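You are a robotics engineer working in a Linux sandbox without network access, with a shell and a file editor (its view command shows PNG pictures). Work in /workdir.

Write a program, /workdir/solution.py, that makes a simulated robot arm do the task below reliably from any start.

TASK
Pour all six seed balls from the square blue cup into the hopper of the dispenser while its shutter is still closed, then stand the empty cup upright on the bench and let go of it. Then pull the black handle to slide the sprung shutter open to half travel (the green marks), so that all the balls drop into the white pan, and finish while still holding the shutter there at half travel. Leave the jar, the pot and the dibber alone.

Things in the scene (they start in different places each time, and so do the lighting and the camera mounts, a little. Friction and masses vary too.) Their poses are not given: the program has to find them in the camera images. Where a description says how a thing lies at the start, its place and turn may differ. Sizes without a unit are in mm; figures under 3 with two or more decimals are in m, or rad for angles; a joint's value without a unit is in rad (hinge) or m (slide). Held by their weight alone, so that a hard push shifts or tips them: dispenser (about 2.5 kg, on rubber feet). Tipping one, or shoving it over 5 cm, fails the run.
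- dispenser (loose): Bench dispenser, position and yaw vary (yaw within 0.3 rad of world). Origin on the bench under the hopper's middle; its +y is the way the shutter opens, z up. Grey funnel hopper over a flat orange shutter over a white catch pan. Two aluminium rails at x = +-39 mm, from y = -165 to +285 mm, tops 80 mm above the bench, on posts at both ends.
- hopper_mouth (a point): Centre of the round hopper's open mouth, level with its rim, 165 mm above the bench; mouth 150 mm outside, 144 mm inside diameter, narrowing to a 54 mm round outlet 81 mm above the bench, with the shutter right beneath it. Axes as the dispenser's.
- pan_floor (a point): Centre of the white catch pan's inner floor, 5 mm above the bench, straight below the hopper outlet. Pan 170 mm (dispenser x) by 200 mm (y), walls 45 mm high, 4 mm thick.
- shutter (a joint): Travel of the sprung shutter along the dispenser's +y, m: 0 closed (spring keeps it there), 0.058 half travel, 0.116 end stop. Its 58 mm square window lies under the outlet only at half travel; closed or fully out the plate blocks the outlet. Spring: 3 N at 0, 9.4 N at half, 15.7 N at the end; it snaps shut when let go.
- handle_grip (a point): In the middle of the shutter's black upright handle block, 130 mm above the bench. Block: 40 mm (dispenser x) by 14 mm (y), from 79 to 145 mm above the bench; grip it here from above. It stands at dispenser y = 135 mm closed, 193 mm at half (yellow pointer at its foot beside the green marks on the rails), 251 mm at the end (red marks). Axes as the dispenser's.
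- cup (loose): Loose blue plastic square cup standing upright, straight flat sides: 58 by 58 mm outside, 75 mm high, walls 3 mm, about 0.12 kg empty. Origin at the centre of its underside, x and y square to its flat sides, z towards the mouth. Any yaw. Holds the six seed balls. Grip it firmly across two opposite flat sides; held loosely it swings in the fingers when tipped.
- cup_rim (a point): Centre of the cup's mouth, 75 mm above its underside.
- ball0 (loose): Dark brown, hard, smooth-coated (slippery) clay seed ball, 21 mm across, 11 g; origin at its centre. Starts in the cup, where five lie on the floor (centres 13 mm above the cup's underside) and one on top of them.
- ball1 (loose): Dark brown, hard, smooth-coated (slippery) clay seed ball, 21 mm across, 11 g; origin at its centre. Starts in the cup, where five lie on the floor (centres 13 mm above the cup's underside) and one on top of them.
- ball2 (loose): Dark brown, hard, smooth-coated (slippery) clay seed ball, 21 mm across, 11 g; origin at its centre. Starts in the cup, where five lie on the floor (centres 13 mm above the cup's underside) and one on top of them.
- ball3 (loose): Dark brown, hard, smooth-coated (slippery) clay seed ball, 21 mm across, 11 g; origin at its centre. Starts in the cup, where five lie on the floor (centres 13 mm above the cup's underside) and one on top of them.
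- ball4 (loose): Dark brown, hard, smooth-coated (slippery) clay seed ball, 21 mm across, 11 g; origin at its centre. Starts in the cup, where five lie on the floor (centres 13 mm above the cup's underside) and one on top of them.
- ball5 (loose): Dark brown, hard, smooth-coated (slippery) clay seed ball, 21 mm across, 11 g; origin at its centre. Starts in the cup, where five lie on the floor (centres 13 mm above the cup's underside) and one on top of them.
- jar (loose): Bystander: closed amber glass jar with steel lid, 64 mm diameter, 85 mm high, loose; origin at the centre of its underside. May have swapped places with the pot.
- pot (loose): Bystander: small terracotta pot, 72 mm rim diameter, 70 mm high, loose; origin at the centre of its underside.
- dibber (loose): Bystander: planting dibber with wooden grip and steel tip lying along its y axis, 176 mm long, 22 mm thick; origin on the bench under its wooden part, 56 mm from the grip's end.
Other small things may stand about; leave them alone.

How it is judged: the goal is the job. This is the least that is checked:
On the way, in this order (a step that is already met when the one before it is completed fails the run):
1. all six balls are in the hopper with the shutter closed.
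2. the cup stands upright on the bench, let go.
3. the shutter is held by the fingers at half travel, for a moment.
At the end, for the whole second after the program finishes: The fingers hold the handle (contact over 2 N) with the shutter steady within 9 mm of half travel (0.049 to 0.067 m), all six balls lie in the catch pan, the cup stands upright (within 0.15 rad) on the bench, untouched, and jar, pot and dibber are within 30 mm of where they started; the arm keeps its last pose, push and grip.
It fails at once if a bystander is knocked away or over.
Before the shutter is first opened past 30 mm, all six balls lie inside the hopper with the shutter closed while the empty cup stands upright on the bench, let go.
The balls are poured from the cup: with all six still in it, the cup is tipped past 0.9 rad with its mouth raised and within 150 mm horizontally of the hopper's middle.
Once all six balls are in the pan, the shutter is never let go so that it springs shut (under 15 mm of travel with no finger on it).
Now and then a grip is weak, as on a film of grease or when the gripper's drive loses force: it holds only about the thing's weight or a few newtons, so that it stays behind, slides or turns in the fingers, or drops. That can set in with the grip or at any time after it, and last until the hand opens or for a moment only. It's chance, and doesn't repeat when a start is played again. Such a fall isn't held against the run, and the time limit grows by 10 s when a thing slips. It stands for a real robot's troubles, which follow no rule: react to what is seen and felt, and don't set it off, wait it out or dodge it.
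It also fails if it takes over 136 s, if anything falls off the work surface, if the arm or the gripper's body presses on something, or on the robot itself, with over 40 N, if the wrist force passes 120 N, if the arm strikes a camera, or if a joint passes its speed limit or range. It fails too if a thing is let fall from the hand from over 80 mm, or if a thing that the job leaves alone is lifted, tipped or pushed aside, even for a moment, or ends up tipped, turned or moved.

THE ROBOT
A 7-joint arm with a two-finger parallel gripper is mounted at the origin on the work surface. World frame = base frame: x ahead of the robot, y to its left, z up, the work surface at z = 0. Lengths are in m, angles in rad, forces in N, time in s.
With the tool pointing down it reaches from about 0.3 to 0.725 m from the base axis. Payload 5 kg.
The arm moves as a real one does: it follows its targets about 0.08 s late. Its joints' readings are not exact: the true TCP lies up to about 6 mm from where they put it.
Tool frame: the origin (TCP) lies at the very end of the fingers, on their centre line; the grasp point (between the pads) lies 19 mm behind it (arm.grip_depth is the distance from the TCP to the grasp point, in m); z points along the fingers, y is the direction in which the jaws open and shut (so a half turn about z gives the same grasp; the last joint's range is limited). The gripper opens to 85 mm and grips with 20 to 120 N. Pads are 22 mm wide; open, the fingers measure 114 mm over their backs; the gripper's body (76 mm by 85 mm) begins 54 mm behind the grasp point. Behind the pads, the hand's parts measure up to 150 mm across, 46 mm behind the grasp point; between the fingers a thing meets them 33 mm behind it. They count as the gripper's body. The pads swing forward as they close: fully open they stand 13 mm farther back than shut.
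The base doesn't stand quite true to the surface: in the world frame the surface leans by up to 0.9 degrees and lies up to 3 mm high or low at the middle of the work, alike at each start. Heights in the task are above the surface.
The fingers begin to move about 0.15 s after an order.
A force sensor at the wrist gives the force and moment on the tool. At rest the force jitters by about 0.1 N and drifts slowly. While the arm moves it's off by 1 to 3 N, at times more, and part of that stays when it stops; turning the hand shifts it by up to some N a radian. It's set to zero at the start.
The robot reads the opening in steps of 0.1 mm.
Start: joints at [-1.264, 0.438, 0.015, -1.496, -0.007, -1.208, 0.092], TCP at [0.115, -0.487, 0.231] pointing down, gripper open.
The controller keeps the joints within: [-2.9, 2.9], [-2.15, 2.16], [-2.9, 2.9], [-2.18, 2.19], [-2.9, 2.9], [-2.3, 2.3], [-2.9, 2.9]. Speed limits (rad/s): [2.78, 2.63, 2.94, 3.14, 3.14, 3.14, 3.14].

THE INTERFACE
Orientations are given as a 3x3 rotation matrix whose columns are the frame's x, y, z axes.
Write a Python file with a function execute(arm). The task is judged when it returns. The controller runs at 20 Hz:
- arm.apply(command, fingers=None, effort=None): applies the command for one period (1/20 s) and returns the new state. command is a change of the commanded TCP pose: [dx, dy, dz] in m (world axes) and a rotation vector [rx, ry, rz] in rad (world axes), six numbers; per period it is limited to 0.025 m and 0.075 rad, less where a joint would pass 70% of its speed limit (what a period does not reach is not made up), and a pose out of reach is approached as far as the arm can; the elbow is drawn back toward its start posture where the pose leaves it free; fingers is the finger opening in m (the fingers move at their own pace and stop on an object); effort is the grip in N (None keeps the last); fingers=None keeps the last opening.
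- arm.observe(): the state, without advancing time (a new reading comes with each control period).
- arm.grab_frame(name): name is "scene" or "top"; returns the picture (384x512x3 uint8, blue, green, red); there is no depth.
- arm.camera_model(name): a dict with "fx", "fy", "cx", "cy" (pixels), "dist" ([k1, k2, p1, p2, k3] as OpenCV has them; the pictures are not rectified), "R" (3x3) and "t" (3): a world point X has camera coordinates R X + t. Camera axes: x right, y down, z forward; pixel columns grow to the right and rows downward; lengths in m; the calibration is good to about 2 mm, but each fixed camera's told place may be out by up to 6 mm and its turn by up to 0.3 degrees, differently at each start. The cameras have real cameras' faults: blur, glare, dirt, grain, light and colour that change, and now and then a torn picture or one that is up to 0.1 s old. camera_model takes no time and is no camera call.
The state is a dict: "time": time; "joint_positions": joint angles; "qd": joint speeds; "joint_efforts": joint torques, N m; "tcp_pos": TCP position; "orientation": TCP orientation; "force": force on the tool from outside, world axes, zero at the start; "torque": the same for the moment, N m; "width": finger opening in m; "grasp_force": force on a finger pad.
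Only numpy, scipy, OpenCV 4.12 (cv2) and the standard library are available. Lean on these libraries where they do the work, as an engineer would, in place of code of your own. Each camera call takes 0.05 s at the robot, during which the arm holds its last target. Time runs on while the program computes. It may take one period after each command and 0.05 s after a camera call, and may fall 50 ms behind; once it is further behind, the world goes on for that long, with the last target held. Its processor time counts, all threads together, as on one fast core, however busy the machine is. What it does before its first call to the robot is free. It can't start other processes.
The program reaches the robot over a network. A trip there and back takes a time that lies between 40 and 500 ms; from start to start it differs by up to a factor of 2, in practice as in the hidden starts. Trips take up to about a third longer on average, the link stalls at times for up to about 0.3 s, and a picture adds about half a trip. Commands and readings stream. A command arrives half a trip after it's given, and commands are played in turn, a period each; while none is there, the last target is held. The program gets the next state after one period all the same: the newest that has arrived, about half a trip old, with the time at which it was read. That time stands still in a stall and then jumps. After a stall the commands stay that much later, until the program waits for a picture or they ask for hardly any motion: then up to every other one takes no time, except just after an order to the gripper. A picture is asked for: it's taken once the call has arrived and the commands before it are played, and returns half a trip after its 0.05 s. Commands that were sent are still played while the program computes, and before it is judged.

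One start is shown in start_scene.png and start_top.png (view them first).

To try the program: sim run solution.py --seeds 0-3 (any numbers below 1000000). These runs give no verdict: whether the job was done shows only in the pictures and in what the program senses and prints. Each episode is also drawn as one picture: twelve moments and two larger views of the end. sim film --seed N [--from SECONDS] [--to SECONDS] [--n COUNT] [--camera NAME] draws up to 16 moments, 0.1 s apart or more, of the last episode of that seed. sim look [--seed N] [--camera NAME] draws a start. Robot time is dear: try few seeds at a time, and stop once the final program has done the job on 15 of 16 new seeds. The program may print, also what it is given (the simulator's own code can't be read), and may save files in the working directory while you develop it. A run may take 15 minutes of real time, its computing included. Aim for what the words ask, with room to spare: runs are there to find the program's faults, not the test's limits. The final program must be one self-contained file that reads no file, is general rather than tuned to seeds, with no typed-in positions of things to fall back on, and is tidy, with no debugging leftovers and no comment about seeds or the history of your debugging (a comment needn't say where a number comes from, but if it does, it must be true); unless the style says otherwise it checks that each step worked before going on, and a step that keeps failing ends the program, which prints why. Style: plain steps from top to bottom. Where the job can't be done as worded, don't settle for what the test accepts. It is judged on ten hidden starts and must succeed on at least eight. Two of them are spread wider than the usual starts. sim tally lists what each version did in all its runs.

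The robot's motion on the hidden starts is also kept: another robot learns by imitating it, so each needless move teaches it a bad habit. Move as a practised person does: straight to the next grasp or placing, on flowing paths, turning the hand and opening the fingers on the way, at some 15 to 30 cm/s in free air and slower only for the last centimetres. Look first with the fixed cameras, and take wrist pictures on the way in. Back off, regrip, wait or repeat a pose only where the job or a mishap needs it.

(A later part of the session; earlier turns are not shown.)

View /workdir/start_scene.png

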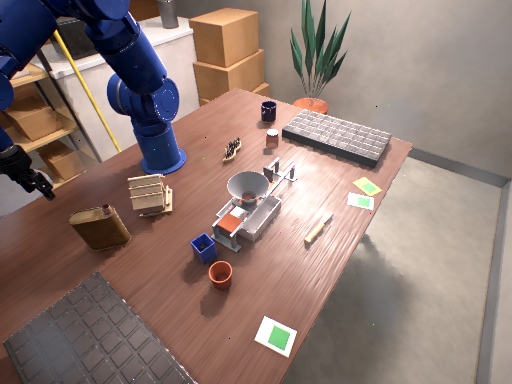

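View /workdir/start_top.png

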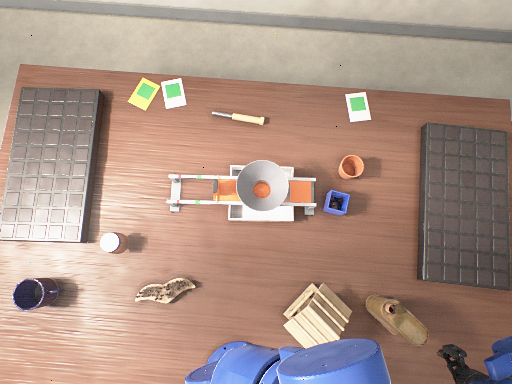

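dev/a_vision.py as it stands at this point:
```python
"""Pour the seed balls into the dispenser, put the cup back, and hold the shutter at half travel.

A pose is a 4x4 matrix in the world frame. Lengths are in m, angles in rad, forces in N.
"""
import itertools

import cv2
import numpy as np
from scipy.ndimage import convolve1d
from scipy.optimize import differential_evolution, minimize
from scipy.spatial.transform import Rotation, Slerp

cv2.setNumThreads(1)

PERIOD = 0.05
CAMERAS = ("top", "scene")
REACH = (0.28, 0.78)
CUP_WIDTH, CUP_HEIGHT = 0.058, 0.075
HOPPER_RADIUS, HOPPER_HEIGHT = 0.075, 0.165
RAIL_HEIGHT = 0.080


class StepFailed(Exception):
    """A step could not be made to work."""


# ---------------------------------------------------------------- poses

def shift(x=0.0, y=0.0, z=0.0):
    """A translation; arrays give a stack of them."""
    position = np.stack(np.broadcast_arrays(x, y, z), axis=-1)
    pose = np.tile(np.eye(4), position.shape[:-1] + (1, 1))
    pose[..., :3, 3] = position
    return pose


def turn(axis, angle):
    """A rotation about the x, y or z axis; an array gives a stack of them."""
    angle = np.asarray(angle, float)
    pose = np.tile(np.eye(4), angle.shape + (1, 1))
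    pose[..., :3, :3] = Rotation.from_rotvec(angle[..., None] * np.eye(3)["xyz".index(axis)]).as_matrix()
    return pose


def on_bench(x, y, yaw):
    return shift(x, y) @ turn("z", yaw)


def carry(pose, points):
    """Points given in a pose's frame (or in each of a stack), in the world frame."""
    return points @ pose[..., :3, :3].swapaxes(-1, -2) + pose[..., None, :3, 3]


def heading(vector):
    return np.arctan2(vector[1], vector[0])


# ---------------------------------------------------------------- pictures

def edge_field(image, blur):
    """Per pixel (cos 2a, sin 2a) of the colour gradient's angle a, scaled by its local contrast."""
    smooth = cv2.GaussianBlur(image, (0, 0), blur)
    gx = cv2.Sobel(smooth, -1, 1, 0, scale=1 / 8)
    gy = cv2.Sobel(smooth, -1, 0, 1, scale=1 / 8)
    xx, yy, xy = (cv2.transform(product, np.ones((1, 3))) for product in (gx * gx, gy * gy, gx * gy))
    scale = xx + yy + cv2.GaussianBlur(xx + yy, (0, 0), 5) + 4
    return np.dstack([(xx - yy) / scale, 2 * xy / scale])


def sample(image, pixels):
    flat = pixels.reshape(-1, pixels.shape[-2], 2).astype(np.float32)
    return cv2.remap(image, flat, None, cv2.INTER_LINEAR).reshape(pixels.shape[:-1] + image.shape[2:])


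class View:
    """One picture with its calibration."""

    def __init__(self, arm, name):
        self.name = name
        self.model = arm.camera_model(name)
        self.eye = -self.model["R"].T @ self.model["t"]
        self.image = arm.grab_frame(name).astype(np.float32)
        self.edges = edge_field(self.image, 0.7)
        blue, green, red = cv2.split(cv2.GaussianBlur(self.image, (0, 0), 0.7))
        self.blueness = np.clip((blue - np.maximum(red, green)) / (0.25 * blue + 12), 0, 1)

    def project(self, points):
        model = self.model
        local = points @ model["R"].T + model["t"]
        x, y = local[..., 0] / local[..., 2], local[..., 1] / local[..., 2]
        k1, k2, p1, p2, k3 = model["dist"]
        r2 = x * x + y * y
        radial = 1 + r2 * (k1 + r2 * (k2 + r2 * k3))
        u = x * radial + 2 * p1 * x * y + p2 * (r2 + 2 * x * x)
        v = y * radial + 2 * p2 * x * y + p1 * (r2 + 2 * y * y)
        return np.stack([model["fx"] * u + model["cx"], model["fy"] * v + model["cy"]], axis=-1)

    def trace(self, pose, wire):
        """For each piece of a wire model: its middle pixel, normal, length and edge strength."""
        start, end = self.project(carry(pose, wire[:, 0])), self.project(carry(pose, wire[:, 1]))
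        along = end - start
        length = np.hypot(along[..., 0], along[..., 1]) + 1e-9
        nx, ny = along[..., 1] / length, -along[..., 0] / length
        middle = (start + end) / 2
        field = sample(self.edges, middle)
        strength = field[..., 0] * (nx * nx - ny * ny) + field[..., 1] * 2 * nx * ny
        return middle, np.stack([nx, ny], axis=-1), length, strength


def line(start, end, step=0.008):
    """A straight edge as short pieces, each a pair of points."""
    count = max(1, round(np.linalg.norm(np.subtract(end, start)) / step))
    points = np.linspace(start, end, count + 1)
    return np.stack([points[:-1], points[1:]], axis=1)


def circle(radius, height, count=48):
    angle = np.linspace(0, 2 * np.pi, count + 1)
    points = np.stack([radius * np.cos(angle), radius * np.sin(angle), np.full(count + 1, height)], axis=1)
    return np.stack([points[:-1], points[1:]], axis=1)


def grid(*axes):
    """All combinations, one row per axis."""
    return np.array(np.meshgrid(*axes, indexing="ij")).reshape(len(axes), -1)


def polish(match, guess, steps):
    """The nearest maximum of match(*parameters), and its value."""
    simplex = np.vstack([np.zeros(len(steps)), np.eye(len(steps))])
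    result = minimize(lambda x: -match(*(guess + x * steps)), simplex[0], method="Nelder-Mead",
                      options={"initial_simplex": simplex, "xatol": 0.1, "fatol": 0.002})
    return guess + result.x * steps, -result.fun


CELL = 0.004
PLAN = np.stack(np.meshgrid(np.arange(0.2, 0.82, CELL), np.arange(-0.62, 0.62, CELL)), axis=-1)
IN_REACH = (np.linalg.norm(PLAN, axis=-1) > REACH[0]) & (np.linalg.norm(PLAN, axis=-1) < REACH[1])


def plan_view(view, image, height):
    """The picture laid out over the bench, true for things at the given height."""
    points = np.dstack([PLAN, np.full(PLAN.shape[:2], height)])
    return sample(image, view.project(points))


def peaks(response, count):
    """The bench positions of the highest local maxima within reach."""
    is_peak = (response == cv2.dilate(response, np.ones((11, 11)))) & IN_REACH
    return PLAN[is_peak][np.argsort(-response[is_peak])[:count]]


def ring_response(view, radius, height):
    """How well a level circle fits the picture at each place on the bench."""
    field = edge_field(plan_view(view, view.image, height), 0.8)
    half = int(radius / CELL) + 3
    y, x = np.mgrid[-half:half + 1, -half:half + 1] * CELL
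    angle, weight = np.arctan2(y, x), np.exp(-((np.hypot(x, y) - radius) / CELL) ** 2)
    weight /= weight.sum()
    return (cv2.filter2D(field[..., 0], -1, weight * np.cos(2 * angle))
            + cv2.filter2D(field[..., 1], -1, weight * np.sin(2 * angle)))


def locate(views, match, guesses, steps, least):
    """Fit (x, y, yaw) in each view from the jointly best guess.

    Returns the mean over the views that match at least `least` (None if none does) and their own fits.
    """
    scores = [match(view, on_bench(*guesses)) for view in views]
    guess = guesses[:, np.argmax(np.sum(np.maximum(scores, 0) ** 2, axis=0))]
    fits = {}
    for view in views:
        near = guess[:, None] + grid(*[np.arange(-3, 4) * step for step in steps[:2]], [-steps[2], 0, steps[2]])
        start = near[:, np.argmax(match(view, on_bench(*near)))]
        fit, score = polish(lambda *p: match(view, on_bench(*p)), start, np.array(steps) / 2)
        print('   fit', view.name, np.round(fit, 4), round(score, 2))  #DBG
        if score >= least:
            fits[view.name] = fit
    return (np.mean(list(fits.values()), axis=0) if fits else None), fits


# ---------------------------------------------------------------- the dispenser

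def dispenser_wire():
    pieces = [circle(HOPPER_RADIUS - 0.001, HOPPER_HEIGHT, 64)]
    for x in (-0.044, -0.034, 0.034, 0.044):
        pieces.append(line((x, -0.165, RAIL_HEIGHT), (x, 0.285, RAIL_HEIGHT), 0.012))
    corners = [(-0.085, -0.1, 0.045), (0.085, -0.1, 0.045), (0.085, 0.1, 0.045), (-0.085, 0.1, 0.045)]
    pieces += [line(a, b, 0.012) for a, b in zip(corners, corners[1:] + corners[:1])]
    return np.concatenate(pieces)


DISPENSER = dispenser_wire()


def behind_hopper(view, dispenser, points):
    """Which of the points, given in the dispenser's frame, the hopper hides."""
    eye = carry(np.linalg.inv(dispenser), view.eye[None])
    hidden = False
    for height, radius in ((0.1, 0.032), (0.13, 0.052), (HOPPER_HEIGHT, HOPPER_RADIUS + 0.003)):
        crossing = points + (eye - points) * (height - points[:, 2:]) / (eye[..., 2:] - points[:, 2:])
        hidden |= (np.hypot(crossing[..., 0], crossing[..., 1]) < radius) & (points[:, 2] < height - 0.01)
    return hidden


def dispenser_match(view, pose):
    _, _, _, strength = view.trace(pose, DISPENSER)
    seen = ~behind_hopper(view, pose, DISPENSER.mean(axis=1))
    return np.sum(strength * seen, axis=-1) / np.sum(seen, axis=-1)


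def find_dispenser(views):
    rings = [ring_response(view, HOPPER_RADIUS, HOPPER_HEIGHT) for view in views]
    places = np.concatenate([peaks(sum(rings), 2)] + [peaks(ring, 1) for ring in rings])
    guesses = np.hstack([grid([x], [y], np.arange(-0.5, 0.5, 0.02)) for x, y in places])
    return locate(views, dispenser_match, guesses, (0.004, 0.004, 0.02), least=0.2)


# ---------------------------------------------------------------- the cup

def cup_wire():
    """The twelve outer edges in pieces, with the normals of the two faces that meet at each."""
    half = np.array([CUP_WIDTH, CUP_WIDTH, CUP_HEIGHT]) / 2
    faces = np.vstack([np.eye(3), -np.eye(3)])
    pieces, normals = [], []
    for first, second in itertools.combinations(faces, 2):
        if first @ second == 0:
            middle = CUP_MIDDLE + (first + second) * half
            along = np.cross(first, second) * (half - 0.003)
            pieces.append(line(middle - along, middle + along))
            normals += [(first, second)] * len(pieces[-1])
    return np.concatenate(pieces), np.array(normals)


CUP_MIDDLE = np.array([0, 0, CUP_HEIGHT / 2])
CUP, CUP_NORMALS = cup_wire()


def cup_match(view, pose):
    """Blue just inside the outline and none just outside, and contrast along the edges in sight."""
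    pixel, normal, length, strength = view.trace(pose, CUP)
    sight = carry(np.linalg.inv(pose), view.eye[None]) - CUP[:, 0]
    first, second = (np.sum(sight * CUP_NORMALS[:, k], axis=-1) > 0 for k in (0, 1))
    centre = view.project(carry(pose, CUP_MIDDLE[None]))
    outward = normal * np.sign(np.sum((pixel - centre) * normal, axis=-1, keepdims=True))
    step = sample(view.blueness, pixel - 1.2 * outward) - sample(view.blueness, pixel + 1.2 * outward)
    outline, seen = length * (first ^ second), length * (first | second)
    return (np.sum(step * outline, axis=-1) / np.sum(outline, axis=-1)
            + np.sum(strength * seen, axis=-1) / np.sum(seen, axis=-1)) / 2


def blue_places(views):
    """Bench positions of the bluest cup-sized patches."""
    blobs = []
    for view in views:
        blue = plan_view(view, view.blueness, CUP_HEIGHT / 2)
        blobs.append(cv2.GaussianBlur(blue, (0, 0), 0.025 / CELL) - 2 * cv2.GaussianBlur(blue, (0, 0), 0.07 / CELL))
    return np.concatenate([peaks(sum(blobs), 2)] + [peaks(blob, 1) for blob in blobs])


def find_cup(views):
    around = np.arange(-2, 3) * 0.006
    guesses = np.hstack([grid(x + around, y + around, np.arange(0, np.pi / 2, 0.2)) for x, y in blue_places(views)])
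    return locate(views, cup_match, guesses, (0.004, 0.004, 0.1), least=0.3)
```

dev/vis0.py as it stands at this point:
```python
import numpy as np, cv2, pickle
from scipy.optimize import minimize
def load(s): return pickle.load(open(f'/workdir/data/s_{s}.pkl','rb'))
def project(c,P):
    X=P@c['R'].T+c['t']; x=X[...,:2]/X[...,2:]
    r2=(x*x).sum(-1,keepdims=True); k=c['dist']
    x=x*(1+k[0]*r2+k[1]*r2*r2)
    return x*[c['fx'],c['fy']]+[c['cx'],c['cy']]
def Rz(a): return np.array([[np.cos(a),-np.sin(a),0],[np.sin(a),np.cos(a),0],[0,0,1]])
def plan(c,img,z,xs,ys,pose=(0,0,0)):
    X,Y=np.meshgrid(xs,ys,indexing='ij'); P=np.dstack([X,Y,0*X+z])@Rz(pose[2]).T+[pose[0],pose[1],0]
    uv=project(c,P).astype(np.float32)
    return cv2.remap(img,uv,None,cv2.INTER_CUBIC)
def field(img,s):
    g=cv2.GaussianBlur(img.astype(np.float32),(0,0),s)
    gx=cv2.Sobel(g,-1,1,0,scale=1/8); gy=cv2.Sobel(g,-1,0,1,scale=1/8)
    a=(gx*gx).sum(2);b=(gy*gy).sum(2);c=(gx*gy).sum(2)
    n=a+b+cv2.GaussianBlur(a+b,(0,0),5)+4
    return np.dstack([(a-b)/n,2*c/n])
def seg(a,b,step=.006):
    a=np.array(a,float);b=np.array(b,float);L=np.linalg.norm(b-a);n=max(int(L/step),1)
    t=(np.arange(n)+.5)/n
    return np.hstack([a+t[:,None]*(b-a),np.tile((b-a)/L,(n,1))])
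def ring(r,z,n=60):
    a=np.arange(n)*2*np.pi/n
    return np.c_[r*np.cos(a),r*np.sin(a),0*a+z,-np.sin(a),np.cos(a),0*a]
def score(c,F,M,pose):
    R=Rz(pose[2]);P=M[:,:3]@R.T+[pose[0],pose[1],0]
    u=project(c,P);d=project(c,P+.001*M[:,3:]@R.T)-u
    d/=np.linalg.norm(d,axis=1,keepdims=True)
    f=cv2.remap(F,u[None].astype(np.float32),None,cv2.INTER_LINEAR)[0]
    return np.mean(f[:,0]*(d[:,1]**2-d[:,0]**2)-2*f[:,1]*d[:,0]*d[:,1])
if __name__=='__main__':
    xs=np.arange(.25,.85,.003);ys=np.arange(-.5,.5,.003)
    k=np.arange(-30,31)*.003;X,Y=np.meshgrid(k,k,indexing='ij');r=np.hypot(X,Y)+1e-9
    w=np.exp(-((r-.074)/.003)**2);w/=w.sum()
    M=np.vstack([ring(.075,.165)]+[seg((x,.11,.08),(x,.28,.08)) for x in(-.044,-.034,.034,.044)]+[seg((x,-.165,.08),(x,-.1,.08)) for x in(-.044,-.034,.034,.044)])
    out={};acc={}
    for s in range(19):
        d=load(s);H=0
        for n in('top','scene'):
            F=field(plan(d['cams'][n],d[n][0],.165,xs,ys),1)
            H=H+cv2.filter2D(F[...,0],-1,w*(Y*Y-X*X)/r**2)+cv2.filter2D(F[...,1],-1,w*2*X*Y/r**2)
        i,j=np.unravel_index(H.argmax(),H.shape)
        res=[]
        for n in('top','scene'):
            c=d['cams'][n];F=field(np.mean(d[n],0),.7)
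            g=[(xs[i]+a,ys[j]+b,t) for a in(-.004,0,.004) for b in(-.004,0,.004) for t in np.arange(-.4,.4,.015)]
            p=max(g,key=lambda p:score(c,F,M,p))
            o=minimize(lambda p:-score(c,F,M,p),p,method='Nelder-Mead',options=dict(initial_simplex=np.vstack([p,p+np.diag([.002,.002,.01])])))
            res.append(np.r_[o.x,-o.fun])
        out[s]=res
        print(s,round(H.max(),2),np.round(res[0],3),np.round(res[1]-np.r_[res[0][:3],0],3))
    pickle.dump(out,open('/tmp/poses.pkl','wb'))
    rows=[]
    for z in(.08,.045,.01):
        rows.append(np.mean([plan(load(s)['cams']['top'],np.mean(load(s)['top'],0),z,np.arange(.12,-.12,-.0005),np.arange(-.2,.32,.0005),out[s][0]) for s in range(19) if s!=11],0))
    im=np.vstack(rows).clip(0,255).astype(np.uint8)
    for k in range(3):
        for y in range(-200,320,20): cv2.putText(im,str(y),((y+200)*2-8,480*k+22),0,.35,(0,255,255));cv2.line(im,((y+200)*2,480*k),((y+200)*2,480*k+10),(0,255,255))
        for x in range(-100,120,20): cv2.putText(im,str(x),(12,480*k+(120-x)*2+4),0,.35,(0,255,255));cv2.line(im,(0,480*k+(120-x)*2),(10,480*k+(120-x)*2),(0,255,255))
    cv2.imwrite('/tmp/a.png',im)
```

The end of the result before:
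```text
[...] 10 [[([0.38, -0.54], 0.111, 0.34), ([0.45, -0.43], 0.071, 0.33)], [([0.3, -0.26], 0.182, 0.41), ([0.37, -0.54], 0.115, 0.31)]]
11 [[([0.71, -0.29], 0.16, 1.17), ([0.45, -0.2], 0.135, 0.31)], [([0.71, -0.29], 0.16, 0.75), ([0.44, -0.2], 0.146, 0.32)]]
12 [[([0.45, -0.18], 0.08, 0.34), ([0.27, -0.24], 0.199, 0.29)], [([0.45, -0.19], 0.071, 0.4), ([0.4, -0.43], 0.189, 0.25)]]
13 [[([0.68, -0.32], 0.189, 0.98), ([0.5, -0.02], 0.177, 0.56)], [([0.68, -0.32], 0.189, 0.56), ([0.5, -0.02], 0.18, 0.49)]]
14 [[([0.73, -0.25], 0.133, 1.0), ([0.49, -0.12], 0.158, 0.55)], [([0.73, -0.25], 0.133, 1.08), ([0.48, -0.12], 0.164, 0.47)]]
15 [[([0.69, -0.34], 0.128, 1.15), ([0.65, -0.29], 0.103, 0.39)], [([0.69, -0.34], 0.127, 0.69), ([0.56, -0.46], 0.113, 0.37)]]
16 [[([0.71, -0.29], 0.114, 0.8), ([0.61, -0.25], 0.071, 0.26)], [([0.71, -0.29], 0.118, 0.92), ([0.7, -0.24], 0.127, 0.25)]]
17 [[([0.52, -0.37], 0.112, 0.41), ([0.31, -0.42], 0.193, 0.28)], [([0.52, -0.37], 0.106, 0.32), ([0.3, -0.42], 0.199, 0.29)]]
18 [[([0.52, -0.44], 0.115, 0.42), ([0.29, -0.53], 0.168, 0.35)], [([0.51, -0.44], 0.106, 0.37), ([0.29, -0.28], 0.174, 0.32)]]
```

```bash
cd /workdir; cat > dev/src.py <<'E'
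"""Pour the seed balls into the dispenser, put the cup back, and hold the shutter at half travel.

The steps are in do_job at the end of the file. A pose is a 4x4 matrix, in the world frame unless
said otherwise. Lengths are in m, angles in rad, forces in N.
"""
import itertools

import cv2
import numpy as np
from scipy.ndimage import convolve1d
from scipy.optimize import minimize
from scipy.spatial.transform import Rotation, Slerp

cv2.setNumThreads(1)

CUP_WIDTH, CUP_HEIGHT = 0.058, 0.075
JAR_RADIUS, JAR_HEIGHT = 0.035, 0.085  # about covers the pot too
HOPPER_RADIUS, HOPPER_HEIGHT = 0.075, 0.165
RAIL_HEIGHT = 0.080
HANDLE_Y, HANDLE_THICKNESS, HALF_TRAVEL = 0.135, 0.014, 0.058


class StepFailed(Exception):
    """A step could not be made to work."""


# ---------------------------------------------------------------- poses

def shift(x=0.0, y=0.0, z=0.0):
    """A translation; arrays give a stack of them."""
    position = np.stack(np.broadcast_arrays(x, y, z), axis=-1)
    pose = np.tile(np.eye(4), position.shape[:-1] + (1, 1))
    pose[..., :3, 3] = position
    return pose


def turn(axis, angle):
    """A rotation about the x, y or z axis; an array gives a stack of them."""
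    angle = np.asarray(angle, float)
    pose = np.tile(np.eye(4), angle.shape + (1, 1))
    pose[..., :3, :3] = Rotation.from_rotvec(angle[..., None] * np.eye(3)["xyz".index(axis)]).as_matrix()
    return pose


def on_bench(x, y, yaw):
    return shift(x, y) @ turn("z", yaw)


def transform(pose, points):
    """Points given in a pose's frame (or in each of a stack), in the outer frame."""
    return points @ pose[..., :3, :3].swapaxes(-1, -2) + pose[..., None, :3, 3]


def heading(vector):
    return np.arctan2(vector[1], vector[0])


def wrap(angle):
    return (angle + np.pi) % (2 * np.pi) - np.pi


def tilt_of(pose):
    return np.arccos(np.clip(pose[2, 2], -1, 1))


def grid(*axes):
    """All combinations, one row per axis."""
    return np.array(np.meshgrid(*axes, indexing="ij")).reshape(len(axes), -1)


# ---------------------------------------------------------------- pictures

CAMERAS = ("scene", "top")
CELL = 0.004
PLAN = np.stack(np.meshgrid(np.arange(0.2, 0.84, CELL), np.arange(-0.62, 0.62, CELL)), axis=-1)
IN_REACH = np.abs(np.linalg.norm(PLAN, axis=-1) - 0.53) < 0.25


def edge_field(image, blur):
    """Per pixel (cos 2a, sin 2a) of the colour gradient's angle a, scaled by its local contrast."""
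    smooth = cv2.GaussianBlur(image, (0, 0), blur)
    gx = cv2.Sobel(smooth, -1, 1, 0, scale=1 / 8)
    gy = cv2.Sobel(smooth, -1, 0, 1, scale=1 / 8)
    xx, yy, xy = (cv2.transform(product, np.ones((1, 3))) for product in (gx * gx, gy * gy, gx * gy))
    scale = xx + yy + cv2.GaussianBlur(xx + yy, (0, 0), 5) + 4
    return np.dstack([(xx - yy) / scale, 2 * xy / scale])


def sample(image, pixels):
    rows = pixels.reshape(-1, pixels.shape[-2], 2).astype(np.float32)
    return cv2.remap(image, rows, None, cv2.INTER_LINEAR).reshape(pixels.shape[:-1] + image.shape[2:])


class View:
    """One picture with its camera's calibration."""

    def __init__(self, name, model, image):
        self.name, self.model, self.image = name, model, image.astype(np.float32)
        self.eye = -model["R"].T @ model["t"]
        self.edges = edge_field(self.image, 0.7)
        blue, green, red = cv2.split(cv2.GaussianBlur(self.image, (0, 0), 0.7))
        self.blueness = np.clip((blue - np.maximum(red, green)) / (0.25 * blue + 12), 0, 1)

    def project(self, points):
        """As cv2.projectPoints, without the cost of its Jacobian."""
        model = self.model
        local = points @ model["R"].T + model["t"]
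        x, y = local[..., 0] / local[..., 2], local[..., 1] / local[..., 2]
        k1, k2, p1, p2, k3 = model["dist"]
        r2 = x * x + y * y
        radial = 1 + r2 * (k1 + r2 * (k2 + r2 * k3))
        u = x * radial + 2 * p1 * x * y + p2 * (r2 + 2 * x * x)
        v = y * radial + 2 * p2 * x * y + p1 * (r2 + 2 * y * y)
        return np.stack([model["fx"] * u + model["cx"], model["fy"] * v + model["cy"]], axis=-1)

    def colours(self, pose, points):
        return sample(self.image, self.project(transform(pose, points)))

    def plan(self, image, height):
        """The image laid out over the bench, true for things at the given height."""
        return sample(image, self.project(np.dstack([PLAN, np.full(PLAN.shape[:2], height)])))

    def trace(self, pose, wire):
        """For each piece of a wire model: its middle pixel, normal, length and edge strength."""
        start, end = (self.project(transform(pose, wire[:, k])) for k in (0, 1))
        along = end - start
        length = np.hypot(along[..., 0], along[..., 1]) + 1e-9
        nx, ny = along[..., 1] / length, -along[..., 0] / length
        middle = (start + end) / 2
        field = sample(self.edges, middle)
        strength = field[..., 0] * (nx * nx - ny * ny) + field[..., 1] * 2 * nx * ny
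        return middle, np.stack([nx, ny], axis=-1), length, strength


class Cameras:
    def __init__(self, arm):
        self.arm = arm
        self.models = {name: dict(arm.camera_model(name)) for name in CAMERAS}

    def look(self, name):
        return View(name, self.models[name], self.arm.grab_frame(name))

    def look_both(self):
        return [self.look(name) for name in CAMERAS]

    def correct(self, name, error):
        """Take out the horizontal error with which a camera places things."""
        model = self.models[name]
        model["t"] = model["t"] + model["R"][:, :2] @ error


def line(start, end, step=0.008):
    """A straight edge as short pieces, each a pair of points."""
    count = max(1, round(np.linalg.norm(np.subtract(end, start)) / step))
    points = np.linspace(start, end, count + 1)
    return np.stack([points[:-1], points[1:]], axis=1)


def circle(radius, height, count):
    angle = np.linspace(0, 2 * np.pi, count + 1)
    points = np.stack([radius * np.cos(angle), radius * np.sin(angle), np.full(count + 1, height)], axis=1)
    return np.stack([points[:-1], points[1:]], axis=1)


def ring_response(view, radius, height):
    """How well a level circle fits the picture at each place on the bench."""
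    field = edge_field(view.plan(view.image, height), 0.8)
    half = int(radius / CELL) + 3
    y, x = np.mgrid[-half:half + 1, -half:half + 1] * CELL
    angle, weight = np.arctan2(y, x), np.exp(-((np.hypot(x, y) - radius) / CELL) ** 2)
    weight /= weight.sum()
    return (cv2.filter2D(field[..., 0], -1, weight * np.cos(2 * angle))
            + cv2.filter2D(field[..., 1], -1, weight * np.sin(2 * angle)))


def peaks(response, count, least=-np.inf):
    """The bench positions of the highest local maxima."""
    is_peak = (response == cv2.dilate(response, np.ones((11, 11)))) & (response > least)
    return PLAN[is_peak][np.argsort(-response[is_peak])[:count]]


def likely_places(responses):
    """The best places within reach by all views together and by each alone."""
    together = peaks(sum(responses) * IN_REACH, 2)
    return np.concatenate([together] + [peaks(response * IN_REACH, 1) for response in responses])


def best_fit(match, guesses, steps):
    """The maximum of match(*parameters) next to the best of the guesses, and its value."""
    guess = guesses[:, np.argmax(match(*guesses))]
    simplex = np.vstack([np.zeros(len(steps)), np.eye(len(steps))])
    result = minimize(lambda x: -match(*(guess + x * steps)), simplex[0], method="Nelder-Mead",
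                      options={"initial_simplex": simplex, "xatol": 0.1, "fatol": 0.002})
    return guess + result.x * steps, -result.fun


def fit_on_bench(views, match, guesses, yaw_step, least):
    """(x, y, yaw) of a standing thing, for each camera in whose view it matches at least `least`."""
    scores = [match(view, on_bench(*guesses)) for view in views]
    guess = guesses[:, np.argmax(np.sum(np.maximum(scores, 0) ** 2, axis=0))]
    around = np.arange(-4, 5) * 0.004
    near = guess[:, None] + grid(around, around, [-yaw_step, 0, yaw_step])
    fits = {}
    for view in views:
        fit, score = best_fit(lambda *p: match(view, on_bench(*p)), near, [0.002, 0.002, yaw_step / 2])
        print('   fit', view.name, np.round(fit, 4), round(score, 2))  #DBG
        if score >= least:
            fits[view.name] = fit
    return fits


def agreed(fits):
    """The cameras' mean pose, or None if none saw the thing or they differ too much."""
    values = np.array(list(fits.values()))
    if len(values) == 0 or np.any(np.ptp(values, axis=0) > (0.025, 0.025, 0.2)):
        return None
    return on_bench(*values.mean(axis=0))


# ---------------------------------------------------------------- seeing the dispenser

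PAN_CORNERS = [(-0.085, -0.1, 0.045), (0.085, -0.1, 0.045), (0.085, 0.1, 0.045), (-0.085, 0.1, 0.045)]
RAILS = np.concatenate([line((x, -0.165, RAIL_HEIGHT), (x, 0.285, RAIL_HEIGHT), 0.012)
                        for x in (-0.044, -0.034, 0.034, 0.044)])
DISPENSER = np.concatenate([circle(HOPPER_RADIUS - 0.001, HOPPER_HEIGHT, 128), RAILS]
                           + [line(PAN_CORNERS[k - 1], PAN_CORNERS[k], 0.012) for k in range(4)])


def behind_hopper(view, dispenser, points):
    """Which of the points, given in the dispenser's frame, the hopper hides."""
    eye = transform(np.linalg.inv(dispenser), view.eye[None])
    hidden = False
    for height, radius in ((0.1, 0.032), (0.13, 0.052), (HOPPER_HEIGHT, HOPPER_RADIUS + 0.003)):
        crossing = points + (eye - points) * (height - points[:, 2:]) / (eye[..., 2:] - points[:, 2:])
        hidden |= (np.hypot(crossing[..., 0], crossing[..., 1]) < radius) & (points[:, 2] < height - 0.01)
    return hidden


def dispenser_match(view, pose):
    *_, strength = view.trace(pose, DISPENSER)
    seen = ~behind_hopper(view, pose, DISPENSER.mean(axis=1))
    return np.sum(strength * seen, axis=-1) / np.sum(seen, axis=-1)


def fit_dispenser(views):
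    places = likely_places([ring_response(view, HOPPER_RADIUS, HOPPER_HEIGHT) for view in views])
    guesses = np.hstack([grid([x], [y], np.arange(-0.6, 0.6, 0.02)) for x, y in places])
    return fit_on_bench(views, dispenser_match, guesses, yaw_step=0.02, least=0.25)


def shutter_end(view, dispenser, travel):
    """Where the orange plate's rear end lies near the given travel (as a travel), and its contrast."""
    step = 0.0005
    travels = travel + np.arange(-0.024, 0.024, step)
    points = grid(travels - 0.151, np.linspace(-0.024, 0.024, 17), [0.077]).T[:, [1, 0, 2]]
    blue, _, red = view.colours(dispenser, points).reshape(len(travels), -1, 3).mean(axis=1).T
    orange = (red - blue) / (red + blue + 20)
    rise = convolve1d(orange, np.r_[np.ones(12), 0, -np.ones(12)] / 12, mode="nearest")
    return travels[np.argmax(rise)], rise.max()


def throat_brightness(view, dispenser):
    """How bright the hopper's throat is against its wall; the dark balls lower it."""
    throat = np.concatenate([circle(radius, 0.103, 16)[:, 0] for radius in (0.005, 0.01, 0.015)])
    wall = circle(0.058, 0.15, 48)[:, 0]
    return np.median(view.colours(dispenser, throat)[:, 2]) / np.median(view.colours(dispenser, wall)[:, 2] + 1)


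# ---------------------------------------------------------------- seeing the cup

CUP_MIDDLE = np.array([0, 0, CUP_HEIGHT / 2])
CUP_HALF = np.array([CUP_WIDTH, CUP_WIDTH, CUP_HEIGHT]) / 2
CUP_CORNERS = CUP_MIDDLE + CUP_HALF * grid(*[(-1, 1)] * 3).T


def cup_wire():
    """The twelve outer edges in pieces, with the normals of the two faces that meet at each."""
    pieces, normals = [], []
    for first, second in itertools.combinations(np.vstack([np.eye(3), -np.eye(3)]), 2):
        if first @ second == 0:
            middle = CUP_MIDDLE + (first + second) * CUP_HALF
            along = np.cross(first, second) * (CUP_HALF - 0.003)
            pieces.append(line(middle - along, middle + along))
            normals += [(first, second)] * len(pieces[-1])
    return np.concatenate(pieces), np.array(normals)


CUP, CUP_NORMALS = cup_wire()


def cup_match(view, pose):
    """Blue just inside the outline and none just outside, and contrast along the edges in sight."""
    pixel, normal, length, strength = view.trace(pose, CUP)
    sight = transform(np.linalg.inv(pose), view.eye[None]) - CUP[:, 0]
    first, second = (np.sum(sight * CUP_NORMALS[:, k], axis=-1) > 0 for k in (0, 1))
    centre = view.project(transform(pose, CUP_MIDDLE[None]))
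    outward = normal * np.sign(np.sum((pixel - centre) * normal, axis=-1, keepdims=True))
    step = sample(view.blueness, pixel - 1.2 * outward) - sample(view.blueness, pixel + 1.2 * outward)
    outline, seen = length * (first ^ second), length * (first | second)
    return (np.sum(step * outline, axis=-1) / np.sum(outline, axis=-1)
            + np.sum(strength * seen, axis=-1) / np.sum(seen, axis=-1)) / 2


def blue_response(view):
    """How much each place on the bench looks like a blue patch of the cup's size."""
    blue = view.plan(view.blueness, CUP_HEIGHT / 2)
    return cv2.GaussianBlur(blue, (0, 0), 0.025 / CELL) - 2 * cv2.GaussianBlur(blue, (0, 0), 0.07 / CELL)


def fit_standing_cup(views):
    around = np.arange(-2, 3) * 0.006
    places = likely_places([blue_response(view) for view in views])
    guesses = np.hstack([grid(x + around, y + around, np.arange(0, np.pi / 2, 0.2)) for x, y in places])
    return fit_on_bench(views, cup_match, guesses, yaw_step=0.1, least=0.42)


def cup_in_hand(cameras, hand, grip):
    """The grip (the tool's pose in the cup's frame) as it now is; the same object if it hasn't slipped."""
    for name in CAMERAS:
        view = cameras.look(name)
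        tool = hand.measured()
        pads = tool @ shift(z=-hand.grip_depth)
        cup_from_pads = shift(z=hand.grip_depth) @ np.linalg.inv(grip)

        def slipped(x, z, angle):
            return pads @ shift(x, 0, z) @ turn("y", angle) @ cup_from_pads

        def match(*slip):
            return cup_match(view, slipped(*slip))

        near, far, steps = np.arange(-2, 3) * 0.004, np.arange(-6, 7) * 0.005, [0.002, 0.002, 0.05]
        slip, score = best_fit(match, grid(near, near, [-0.1, 0, 0.1]), steps)
        print('   near', name, np.round(slip, 3), round(score, 2))  #DBG
        if score < 0.5:
            wide_slip, wide_score = best_fit(match, grid(far, far, np.arange(-1.8, 1.81, 0.15)), steps)
            print('   wide', name, np.round(wide_slip, 3), round(wide_score, 2))  #DBG
            if wide_score > 1.25 * score:
                slip, score = wide_slip, wide_score
        if score > 0.3:
            moved = np.hypot(*slip[:2]) > 0.012 or abs(slip[2]) > 0.18
            return np.linalg.inv(slipped(*slip)) @ tool if moved else grip
    return grip


# ---------------------------------------------------------------- moving the arm

PERIOD = 0.05
FAST, SLOW, TURN_RATE = 0.28, 0.09, 1.25
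OPEN = 0.085


def leg(pose, speed=FAST, turn_rate=TURN_RATE):
    return pose, speed, turn_rate


def trajectory(start, legs, blend=0.5):
    """A pose per period along the legs, with corners and ends rounded over `blend` seconds."""
    goals, speeds, turn_rates = zip(*legs)
    poses = np.array([start, *goals])
    rotations = Rotation.from_matrix(poses[:, :3, :3])
    distances = np.linalg.norm(np.diff(poses[:, :3, 3], axis=0), axis=1)
    angles = (rotations[:-1].inv() * rotations[1:]).magnitude()
    knots = np.r_[0, np.cumsum(np.maximum(distances / speeds, angles / turn_rates) + 1e-6)]
    times = np.clip(np.arange(-blend / 2, knots[-1] + blend / 2 + PERIOD, PERIOD), 0, knots[-1])
    path = shift(*[np.interp(times, knots, poses[:, k, 3]) for k in range(3)])
    path[:, :3, :3] = Slerp(knots, rotations)(times).as_matrix()
    window = np.hanning(2 * round(blend / PERIOD / 2) + 3)[1:-1]
    path = convolve1d(path, window / window.sum(), axis=0, mode="nearest")
    path[:, :3, :3] = Rotation.from_matrix(path[:, :3, :3]).as_matrix()
    return path


class Hand:
    """Streams poses to the arm; `pose` is the one last ordered, `state` the newest reading."""

    def __init__(self, arm):
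        self.arm, self.grip_depth = arm, arm.grip_depth
        self.pose = self.measured()

    def measured(self):
        self.state = self.arm.observe()
        pose = shift(*self.state["tcp_pos"])
        pose[:3, :3] = self.state["orientation"]
        return pose

    def step(self, pose, fingers=None, effort=None):
        rotation = Rotation.from_matrix(pose[:3, :3] @ self.pose[:3, :3].T).as_rotvec()
        self.state = self.arm.apply(np.r_[pose[:3, 3] - self.pose[:3, 3], rotation], fingers, effort)
        self.pose = pose

    def move(self, legs, stop_if=None, fingers=None):
        """Follow the legs, setting the fingers half way. False if stop_if(state) cut it short."""
        path = trajectory(self.pose, legs)
        for k, pose in enumerate(path):
            self.step(pose, fingers if k == len(path) // 2 else None)
            if stop_if and stop_if(self.state):
                return False
        return True

    def wait(self, seconds, until=None):
        """Hold still for so long, or until until(state). True if that came."""
        for _ in range(round(seconds / PERIOD)):
            self.step(self.pose)
            if until and until(self.state):
                return True
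        return False

    def close(self, width, effort):
        """Close the fingers. True if they grip firmly on a thing of that width."""
        self.step(self.pose, 0.0, effort)
        return self.wait(1.8, lambda s: s["grasp_force"] > 0.6 * effort and abs(s["width"] - width) < 0.004)

    def open(self, width=OPEN):
        self.step(self.pose, width)
        if not self.wait(2.5, lambda s: s["width"] > width - 0.018 and s["grasp_force"] < 12):
            raise StepFailed("the fingers do not open")


# ---------------------------------------------------------------- choosing how to hold the cup

# Outermost points of the open hand and of the wrist tube behind it, in the tool frame.
HAND_HULL = np.concatenate([grid((-x, 0, x), (-y, 0, y), [-behind]).T for x, y, behind in (
    (0.011, 0.052, 0.005), (0.014, 0.057, 0.035), (0.018, 0.075, 0.065), (0.038, 0.043, 0.073), (0.04, 0.04, 0.16))])
WRIST_BEHIND_TCP = 0.36
WRIST_REACH = (0.42, 0.69)
# A deep grip, and a high one for a cup that stands close to something:
# the hand's lean from upright, the grasp point's x and z in the cup, and a cost.
GRIP_STYLES = ((0.52, -0.006, 0.053, 0.0), (0.42, -0.002, 0.061, 0.6))


def clearance(tool, obstacles):
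    """The least gap from the open hand to upright cylinders, given as rows of x, y, radius, height."""
    points = transform(tool, HAND_HULL)[:, None]
    beside = np.linalg.norm(points[..., :2] - obstacles[:, :2], axis=-1) - obstacles[:, 2]
    return np.maximum(beside, points[..., 2] - obstacles[:, 3]).min()


def plan_grip(hand, cup, dispenser, bystanders):
    """The cup's pose with +x towards the side it will pour over, and the tool's pose in that frame.

    The jaws close along the cup's y and the hand leans back from the pouring side, so that the
    balls pass under it. Leaning across the arm's reach, on the dispenser's side, suits the arm best.
    """
    obstacles = np.array([(*point[:2], 0.006, RAIL_HEIGHT) for point in transform(dispenser, RAILS[:, 0])]
                         + [(*dispenser[:2, 3], HOPPER_RADIUS, HOPPER_HEIGHT)]
                         + [(*place, JAR_RADIUS, JAR_HEIGHT) for place in bystanders])
    options = []
    for quarter, (lean, x, z, cost) in itertools.product(range(4), GRIP_STYLES):
        home = cup @ turn("z", quarter * np.pi / 2)
        grip = shift(x, 0, z) @ turn("y", np.pi - lean) @ shift(z=hand.grip_depth)
        if (home @ grip)[:3, 1] @ hand.pose[:3, 1] < 0:
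            grip = grip @ turn("z", np.pi)
        wrist = np.linalg.norm((home @ grip @ shift(z=-WRIST_BEHIND_TCP))[:2, 3])
        cost += abs(wrap(heading(-home[:, 0]) - heading(home[:, 3]) - 1.8))
        cost += 150 * abs(wrist - np.clip(wrist, *WRIST_REACH))
        cost += 200 * max(0.0, 0.014 - clearance(home @ grip, obstacles))
        options.append((cost, home, grip))
    _, home, grip = min(options, key=lambda option: option[0])
    print('   grip: lean rel', round(np.degrees(wrap(heading(-home[:, 0]) - heading(home[:, 3])))), 'clear', round(clearance(home @ grip, obstacles), 3), 'cost', round(_, 2), 'z', round(grip[2, 3], 3))  #DBG
    return home, grip


# ---------------------------------------------------------------- the steps

TRIES = 4
CUP_EFFORT, HANDLE_EFFORT = 45, 40
TRAVEL_HEIGHT = 0.21
READY_TILT, POUR_TILT = 0.35, 1.9
HANDLE_OPENING, HANDLE_OFFSET, HANDLE_GRIP_HEIGHT = 0.052, 0.008, 0.137


def at_height(pose, height):
    return shift(z=height - pose[2, 3]) @ pose


def cup_lost(state):
    return state["width"] < CUP_WIDTH - 0.008


def grip_failing(state):
    return cup_lost(state) or state["grasp_force"] < 0.25 * CUP_EFFORT


def bumped(state):
    return np.linalg.norm(state["force"]) > 12


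def survey(cameras):
    """Find the dispenser, the cup and the round things beside it, and make the two cameras agree."""
    for _ in range(2 * TRIES):
        views = cameras.look_both()
        dispenser_fits, cup_fits = fit_dispenser(views), fit_standing_cup(views)
        dispenser, cup = agreed(dispenser_fits), agreed(cup_fits)
        if dispenser is not None and cup is not None:
            break
    else:
        raise StepFailed("the dispenser and the upright cup were not both found")
    rings = sum(ring_response(view, JAR_RADIUS - 0.002, JAR_HEIGHT - 0.005) for view in views)
    beside_cup = np.abs(np.linalg.norm(PLAN - cup[:2, 3], axis=-1) - 0.13) < 0.055
    bystanders = peaks(rings * beside_cup, 2, least=0.45)
    print('   by', bystanders.tolist(), 'throat', [round(throat_brightness(v, dispenser), 2) for v in views])  #DBG
    for name, fit in dispenser_fits.items():
        cameras.correct(name, fit[:2] - dispenser[:2, 3])
    return dispenser, cup, bystanders


def grip_cup(hand, home, grip):
    """Come down on the cup and close on it. True if it is firmly held."""
    grasp = home @ grip
    away = hand.pose[:3, 3] - grasp[:3, 3]
    legs = [leg(shift(z=0.045) @ grasp), leg(grasp, SLOW)]
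    if np.hypot(*away[:2]) > 0.04:
        approach = shift(*0.04 * away[:2] / np.hypot(*away[:2])) @ at_height(grasp, TRAVEL_HEIGHT)
        legs = [leg(approach), leg(shift(z=0.09) @ grasp)] + legs
    return hand.move(legs, stop_if=bumped) and hand.close(CUP_WIDTH, CUP_EFFORT)


def pouring(dispenser, grip, tilt):
    """The tool's pose with the cup tipped so far, its lip just short of the hopper's middle."""
    direction = heading(dispenser[:, 3]) - 1.65
    cup = (on_bench(*dispenser[:2, 3], direction) @ shift(x=-0.022) @ turn("y", tilt)
           @ shift(-CUP_WIDTH / 2, 0, -CUP_HEIGHT))
    lowest = min(transform(cup, CUP_CORNERS)[:, 2].min(), transform(cup @ grip, HAND_HULL)[:, 2].min())
    gap = np.interp(tilt, (READY_TILT, 1.2), (0.035, 0.017))
    return shift(z=HOPPER_HEIGHT + gap - lowest) @ cup @ grip


def way_to_hopper(dispenser, home, grip):
    """Tool poses from the cup's place to the hopper: up past its neighbours, then over the rim."""
    grasp, ready = home @ grip, pouring(dispenser, grip, READY_TILT)
    across = dispenser[:2, 3] - home[:2, 3]
    share = max(0.0, 1 - 0.14 / np.linalg.norm(across))
    before_rim = shift(*share * across, HOPPER_HEIGHT + 0.035) @ grasp
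    rotations = Rotation.from_matrix([grasp[:3, :3], ready[:3, :3]])
    before_rim[:3, :3] = Slerp((0, 1), rotations)(0.7 * share).as_matrix()
    return [shift(z=0.02) @ grasp, shift(z=0.11) @ grasp, before_rim, ready]


def pour(hand, cameras, dispenser, home, grip):
    """Carry the cup to the hopper and tip it out. Returns whether it emptied, and the grip as it is now."""
    lifted, *rest = way_to_hopper(dispenser, home, grip)
    carried = hand.move([leg(lifted, 0.12)] + [leg(pose) for pose in rest], stop_if=grip_failing)
    now = cup_in_hand(cameras, hand, grip)
    if not carried or now is not grip:
        return False, now

    tilts = np.linspace(READY_TILT, POUR_TILT, 12)[1:]
    hand.move([leg(pouring(dispenser, grip, tilt), turn_rate=1.1 if tilt < 1.4 else 0.65) for tilt in tilts],
              stop_if=grip_failing)
    now = cup_in_hand(cameras, hand, grip)
    return not cup_lost(hand.state) and tilt_of(hand.pose @ np.linalg.inv(now)) > 1.72, now


def put_back(hand, cameras, dispenser, home, grip, planned_grip):
    """Right the cup, bring it back to its place and stand it there. False if it fell on the way."""
    way = way_to_hopper(dispenser, home, grip)
    cup = hand.pose @ np.linalg.inv(grip)
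    distance = np.linalg.norm(cup[:2, 3] - home[:2, 3])
    way = [pose for pose in way[1:] if np.linalg.norm((pose @ np.linalg.inv(grip) - home)[:2, 3]) < distance + 0.005
           and pose[2, 3] < hand.pose[2, 3] + 0.05]
    legs = [leg(pouring(dispenser, grip, tilt)) for tilt in np.arange(tilt_of(cup) - 0.15, READY_TILT, -0.15)]
    legs += [leg(pose) for pose in reversed(way)] + [leg(shift(z=0.03) @ home @ grip), leg(home @ grip, 0.06)]
    hand.move(legs, stop_if=lambda state: cup_lost(state) or bumped(state))
    now = cup_in_hand(cameras, hand, grip)
    return not cup_lost(hand.state)


def at_handle(hand, dispenser, travel, height=HANDLE_GRIP_HEIGHT):
    return dispenser @ shift(0, HANDLE_Y + travel, height) @ turn("x", np.pi) @ shift(z=hand.grip_depth)


def go_to_handle(hand, dispenser):
    """Rise, cross over the hopper and lower the fingers round the handle. False if they met something."""
    around = at_handle(hand, dispenser, HANDLE_OFFSET)
    return hand.move([leg(shift(z=0.05) @ hand.pose, 0.2), leg(at_height(hand.pose, 0.15)),
                      leg(shift(*0.3 * (around - hand.pose)[:2, 3]) @ at_height(hand.pose, TRAVEL_HEIGHT)),
                      leg(at_height(around, TRAVEL_HEIGHT + 0.005)), leg(shift(z=0.04) @ around, 0.16),
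                      leg(around, 0.07)], fingers=HANDLE_OPENING)


def do_job(arm):
    cameras = Cameras(arm)
    dispenser, cup, bystanders = survey(cameras)
    hand = Hand(arm)
    home, grip = plan_grip(hand, cup, dispenser, bystanders)
    print(grip_cup(hand, home, grip))
    poured, now = pour(hand, cameras, dispenser, home, grip)
    print(poured, now is grip)
    print(put_back(hand, cameras, dispenser, home, now, grip))
    hand.open()
    go_to_handle(hand, dispenser)
    views = cameras.look_both()
    fit_standing_cup(views)
    closed = [shutter_end(v, dispenser, 0) for v in views]
    print('closed', np.round(closed, 4).tolist(), 'throat', [round(throat_brightness(v, dispenser), 2) for v in views], hand.measured()[2, 3], hand.state['force'])
    print(hand.close(HANDLE_THICKNESS, HANDLE_EFFORT))
    hand.move([leg(at_handle(hand, dispenser, HALF_TRAVEL + 0.005), 0.07)])
    hand.wait(0.3)
    views = cameras.look_both()
    half = [shutter_end(v, dispenser, HALF_TRAVEL) for v in views]
    print('half', np.round(half, 4).tolist(), 'throat', [round(throat_brightness(v, dispenser), 2) for v in views])
    print('travel', np.round(np.array(half)[:, 0] - np.array(closed)[:, 0], 4), 'kin', round((np.linalg.inv(dispenser) @ hand.measured())[1, 3] - HANDLE_Y, 4), hand.state['force'])


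def execute(arm):
    try:
        do_job(arm)
    except StepFailed as failure:
        print("Stopped:", failure)
E
cat dev/src.py dev/z_log.py > dev/v2.py; time sim run dev/v2.py --seeds 0-3
```

```text
seed 0: ran (26.14 s, 0.38 s of it while the program computed)
  peaks (forces smoothed over 0.04 s; joint_speed as a share of its limit): {'wrist_N': 30.9, 'joint_speed': 0.45}
  printed:
       fit scene [ 0.4663  0.0403 -0.2953] 0.32
       fit top [ 0.4795  0.0386 -0.2906] 0.51
       fit scene [ 0.5717 -0.2153  0.4753] 0.65
       fit top [ 0.5874 -0.2187  0.456 ] 0.75
       by [[0.6640000000000004, -0.33599999999999974]] throat [np.float32(0.94), np.float32(1.19)]
       grip: lean rel 137 clear 0.058 cost 0.59 z 0.037
    True
       near scene [ 0.002 -0.002 -0.051] 0.52
       near scene [0.002 0.006 0.048] 0.34
       wide scene [0.002 0.006 0.057] 0.34
    True True
       near scene [-0.016  0.01   0.089] 0.54
    True
       fit scene [ 0.5834 -0.2156  0.4955] 0.63
       fit top [ 0.5843 -0.2171  0.4768] 0.75
    closed [[-0.007, 0.126], [-0.001, 0.1336]] throat [np.float32(0.82), np.float32(0.95)] 0.11861117804487785 [-2.63699051 -0.51373865  0.02448311]
    True
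    half [[0.068, 0.2016], [0.0665, 0.2495]] throat [np.float32(0.93), np.float32(0.81)]
    travel [0.075  0.0675] kin 0.0601 [ -6.40139393 -10.55501134  -0.4932005 ]
    TAG 02818228
seed 1: ran (22.8 s, 0.23 s of it while the program computed)
  peaks (forces smoothed over 0.04 s; joint_speed as a share of its limit): {'wrist_N': 94.89, 'joint_speed': 0.37}
  printed:
       fit scene [0.4844 0.1702 0.2964] 0.3
       fit top [0.4722 0.1777 0.2718] 0.55
       fit scene [ 0.5293 -0.2934  0.2118] 0.61
       fit top [ 0.5253 -0.2844  0.2289] 0.79
       by [[0.6880000000000004, -0.2679999999999997]] throat [np.float32(0.82), np.float32(1.25)]
       grip: lean rel 131 clear 0.056 cost 0.49 z 0.037
    True
       near scene [ 0.017 -0.007 -0.126] 0.52
    False False
       near scene [-0.014  0.003 -0.027] 0.58
    True
       fit scene [ 0.524  -0.2919  0.2166] 0.69
       fit top [ 0.5314 -0.29    0.2408] 0.78
    closed [[-0.003, 0.2195], [0.0005, 0.22]] throat [np.float32(0.76), np.float32(1.3)] 0.11858511963599846 [0.41482726 2.91245557 0.01986433]
    True
    half [[0.0695, 0.2543], [0.071, 0.2858]] throat [np.float32(0.74), np.float32(1.03)]
    travel [0.0725 0.0705] kin 0.062 [-1.87100812 -8.87790025  7.84381485]
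    TAG 27023613
seed 2: stopped at 11.17 s: the force at the wrist passed 120 N (11.17 s, 0.29 s of it while the program computed)
  peaks (forces smoothed over 0.04 s; joint_speed as a share of its limit): {'wrist_N': 122.56, 'joint_speed': 0.7}
  printed:
       fit scene [ 0.6282  0.1371 -0.2478] 0.4
       fit top [ 0.6385  0.1327 -0.243 ] 0.57
       fit scene [ 0.3663 -0.2533  0.5565] 0.77
       fit top [ 0.3758 -0.2598  0.5504] 0.76
       by [] throat [np.float32(0.82), np.float32(1.18)]
       grip: lean rel 66 clear 0.178 cost 0.64 z 0.037
    True
       near scene [ 0.015  0.002 -0.037] 0.46
       wide scene [ 0.015  0.002 -0.04 ] 0.46
    False False
    TAG 48255016
seed 3: ran (26.92 s, 0.36 s of it while the program computed)
  peaks (forces smoothed over 0.04 s; joint_speed as a share of its limit): {'wrist_N': 24.96, 'joint_speed': 0.68}
  printed:
       fit scene [ 0.571  -0.0013  0.0391] 0.44
       fit top [ 0.574  -0.0067  0.0506] 0.52
       fit scene [ 0.4022 -0.3395  0.3238] 0.74
       fit top [ 0.4052 -0.3477  0.3482] 0.82
       by [] throat [np.float32(0.89), np.float32(1.15)]
       grip: lean rel 60 clear 0.101 cost 0.76 z 0.037
    True
       near scene [ 0.002 -0.003 -0.092] 0.55
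       near scene [ 0.007  0.002 -0.017] 0.52
    True True
       near scene [ 0.    -0.002 -0.009] 0.45
       wide scene [-0.    -0.002 -0.002] 0.45
    True
       fit scene [ 0.4039 -0.3437  0.3376] 0.74
       fit top [ 0.4038 -0.3465  0.3494] 0.83
    closed [[-0.007, 0.1809], [-0.001, 0.2028]] throat [np.float32(0.89), np.float32(0.7)] 0.11896363718459542 [-0.68963237  0.05819046 -0.39902377]
    True
    half [[0.065, 0.3744], [0.0655, 0.2054]] throat [np.float32(0.78), np.float32(0.5)]
    travel [0.072  0.0665] kin 0.0625 [-14.61958852 -10.54597353  15.91841135]
    TAG 02095053
seed 0 drawn, picture: /workdir/pics/film_25_0.png
seed 1 drawn, picture: /workdir/pics/film_25_1.png
seed 2 drawn, picture: /workdir/pics/film_25_2.png
seed 3 drawn, picture: /workdir/pics/film_25_3.png
4 run

real	0m48.274s
user	0m0.029s
sys	0m0.014s
```

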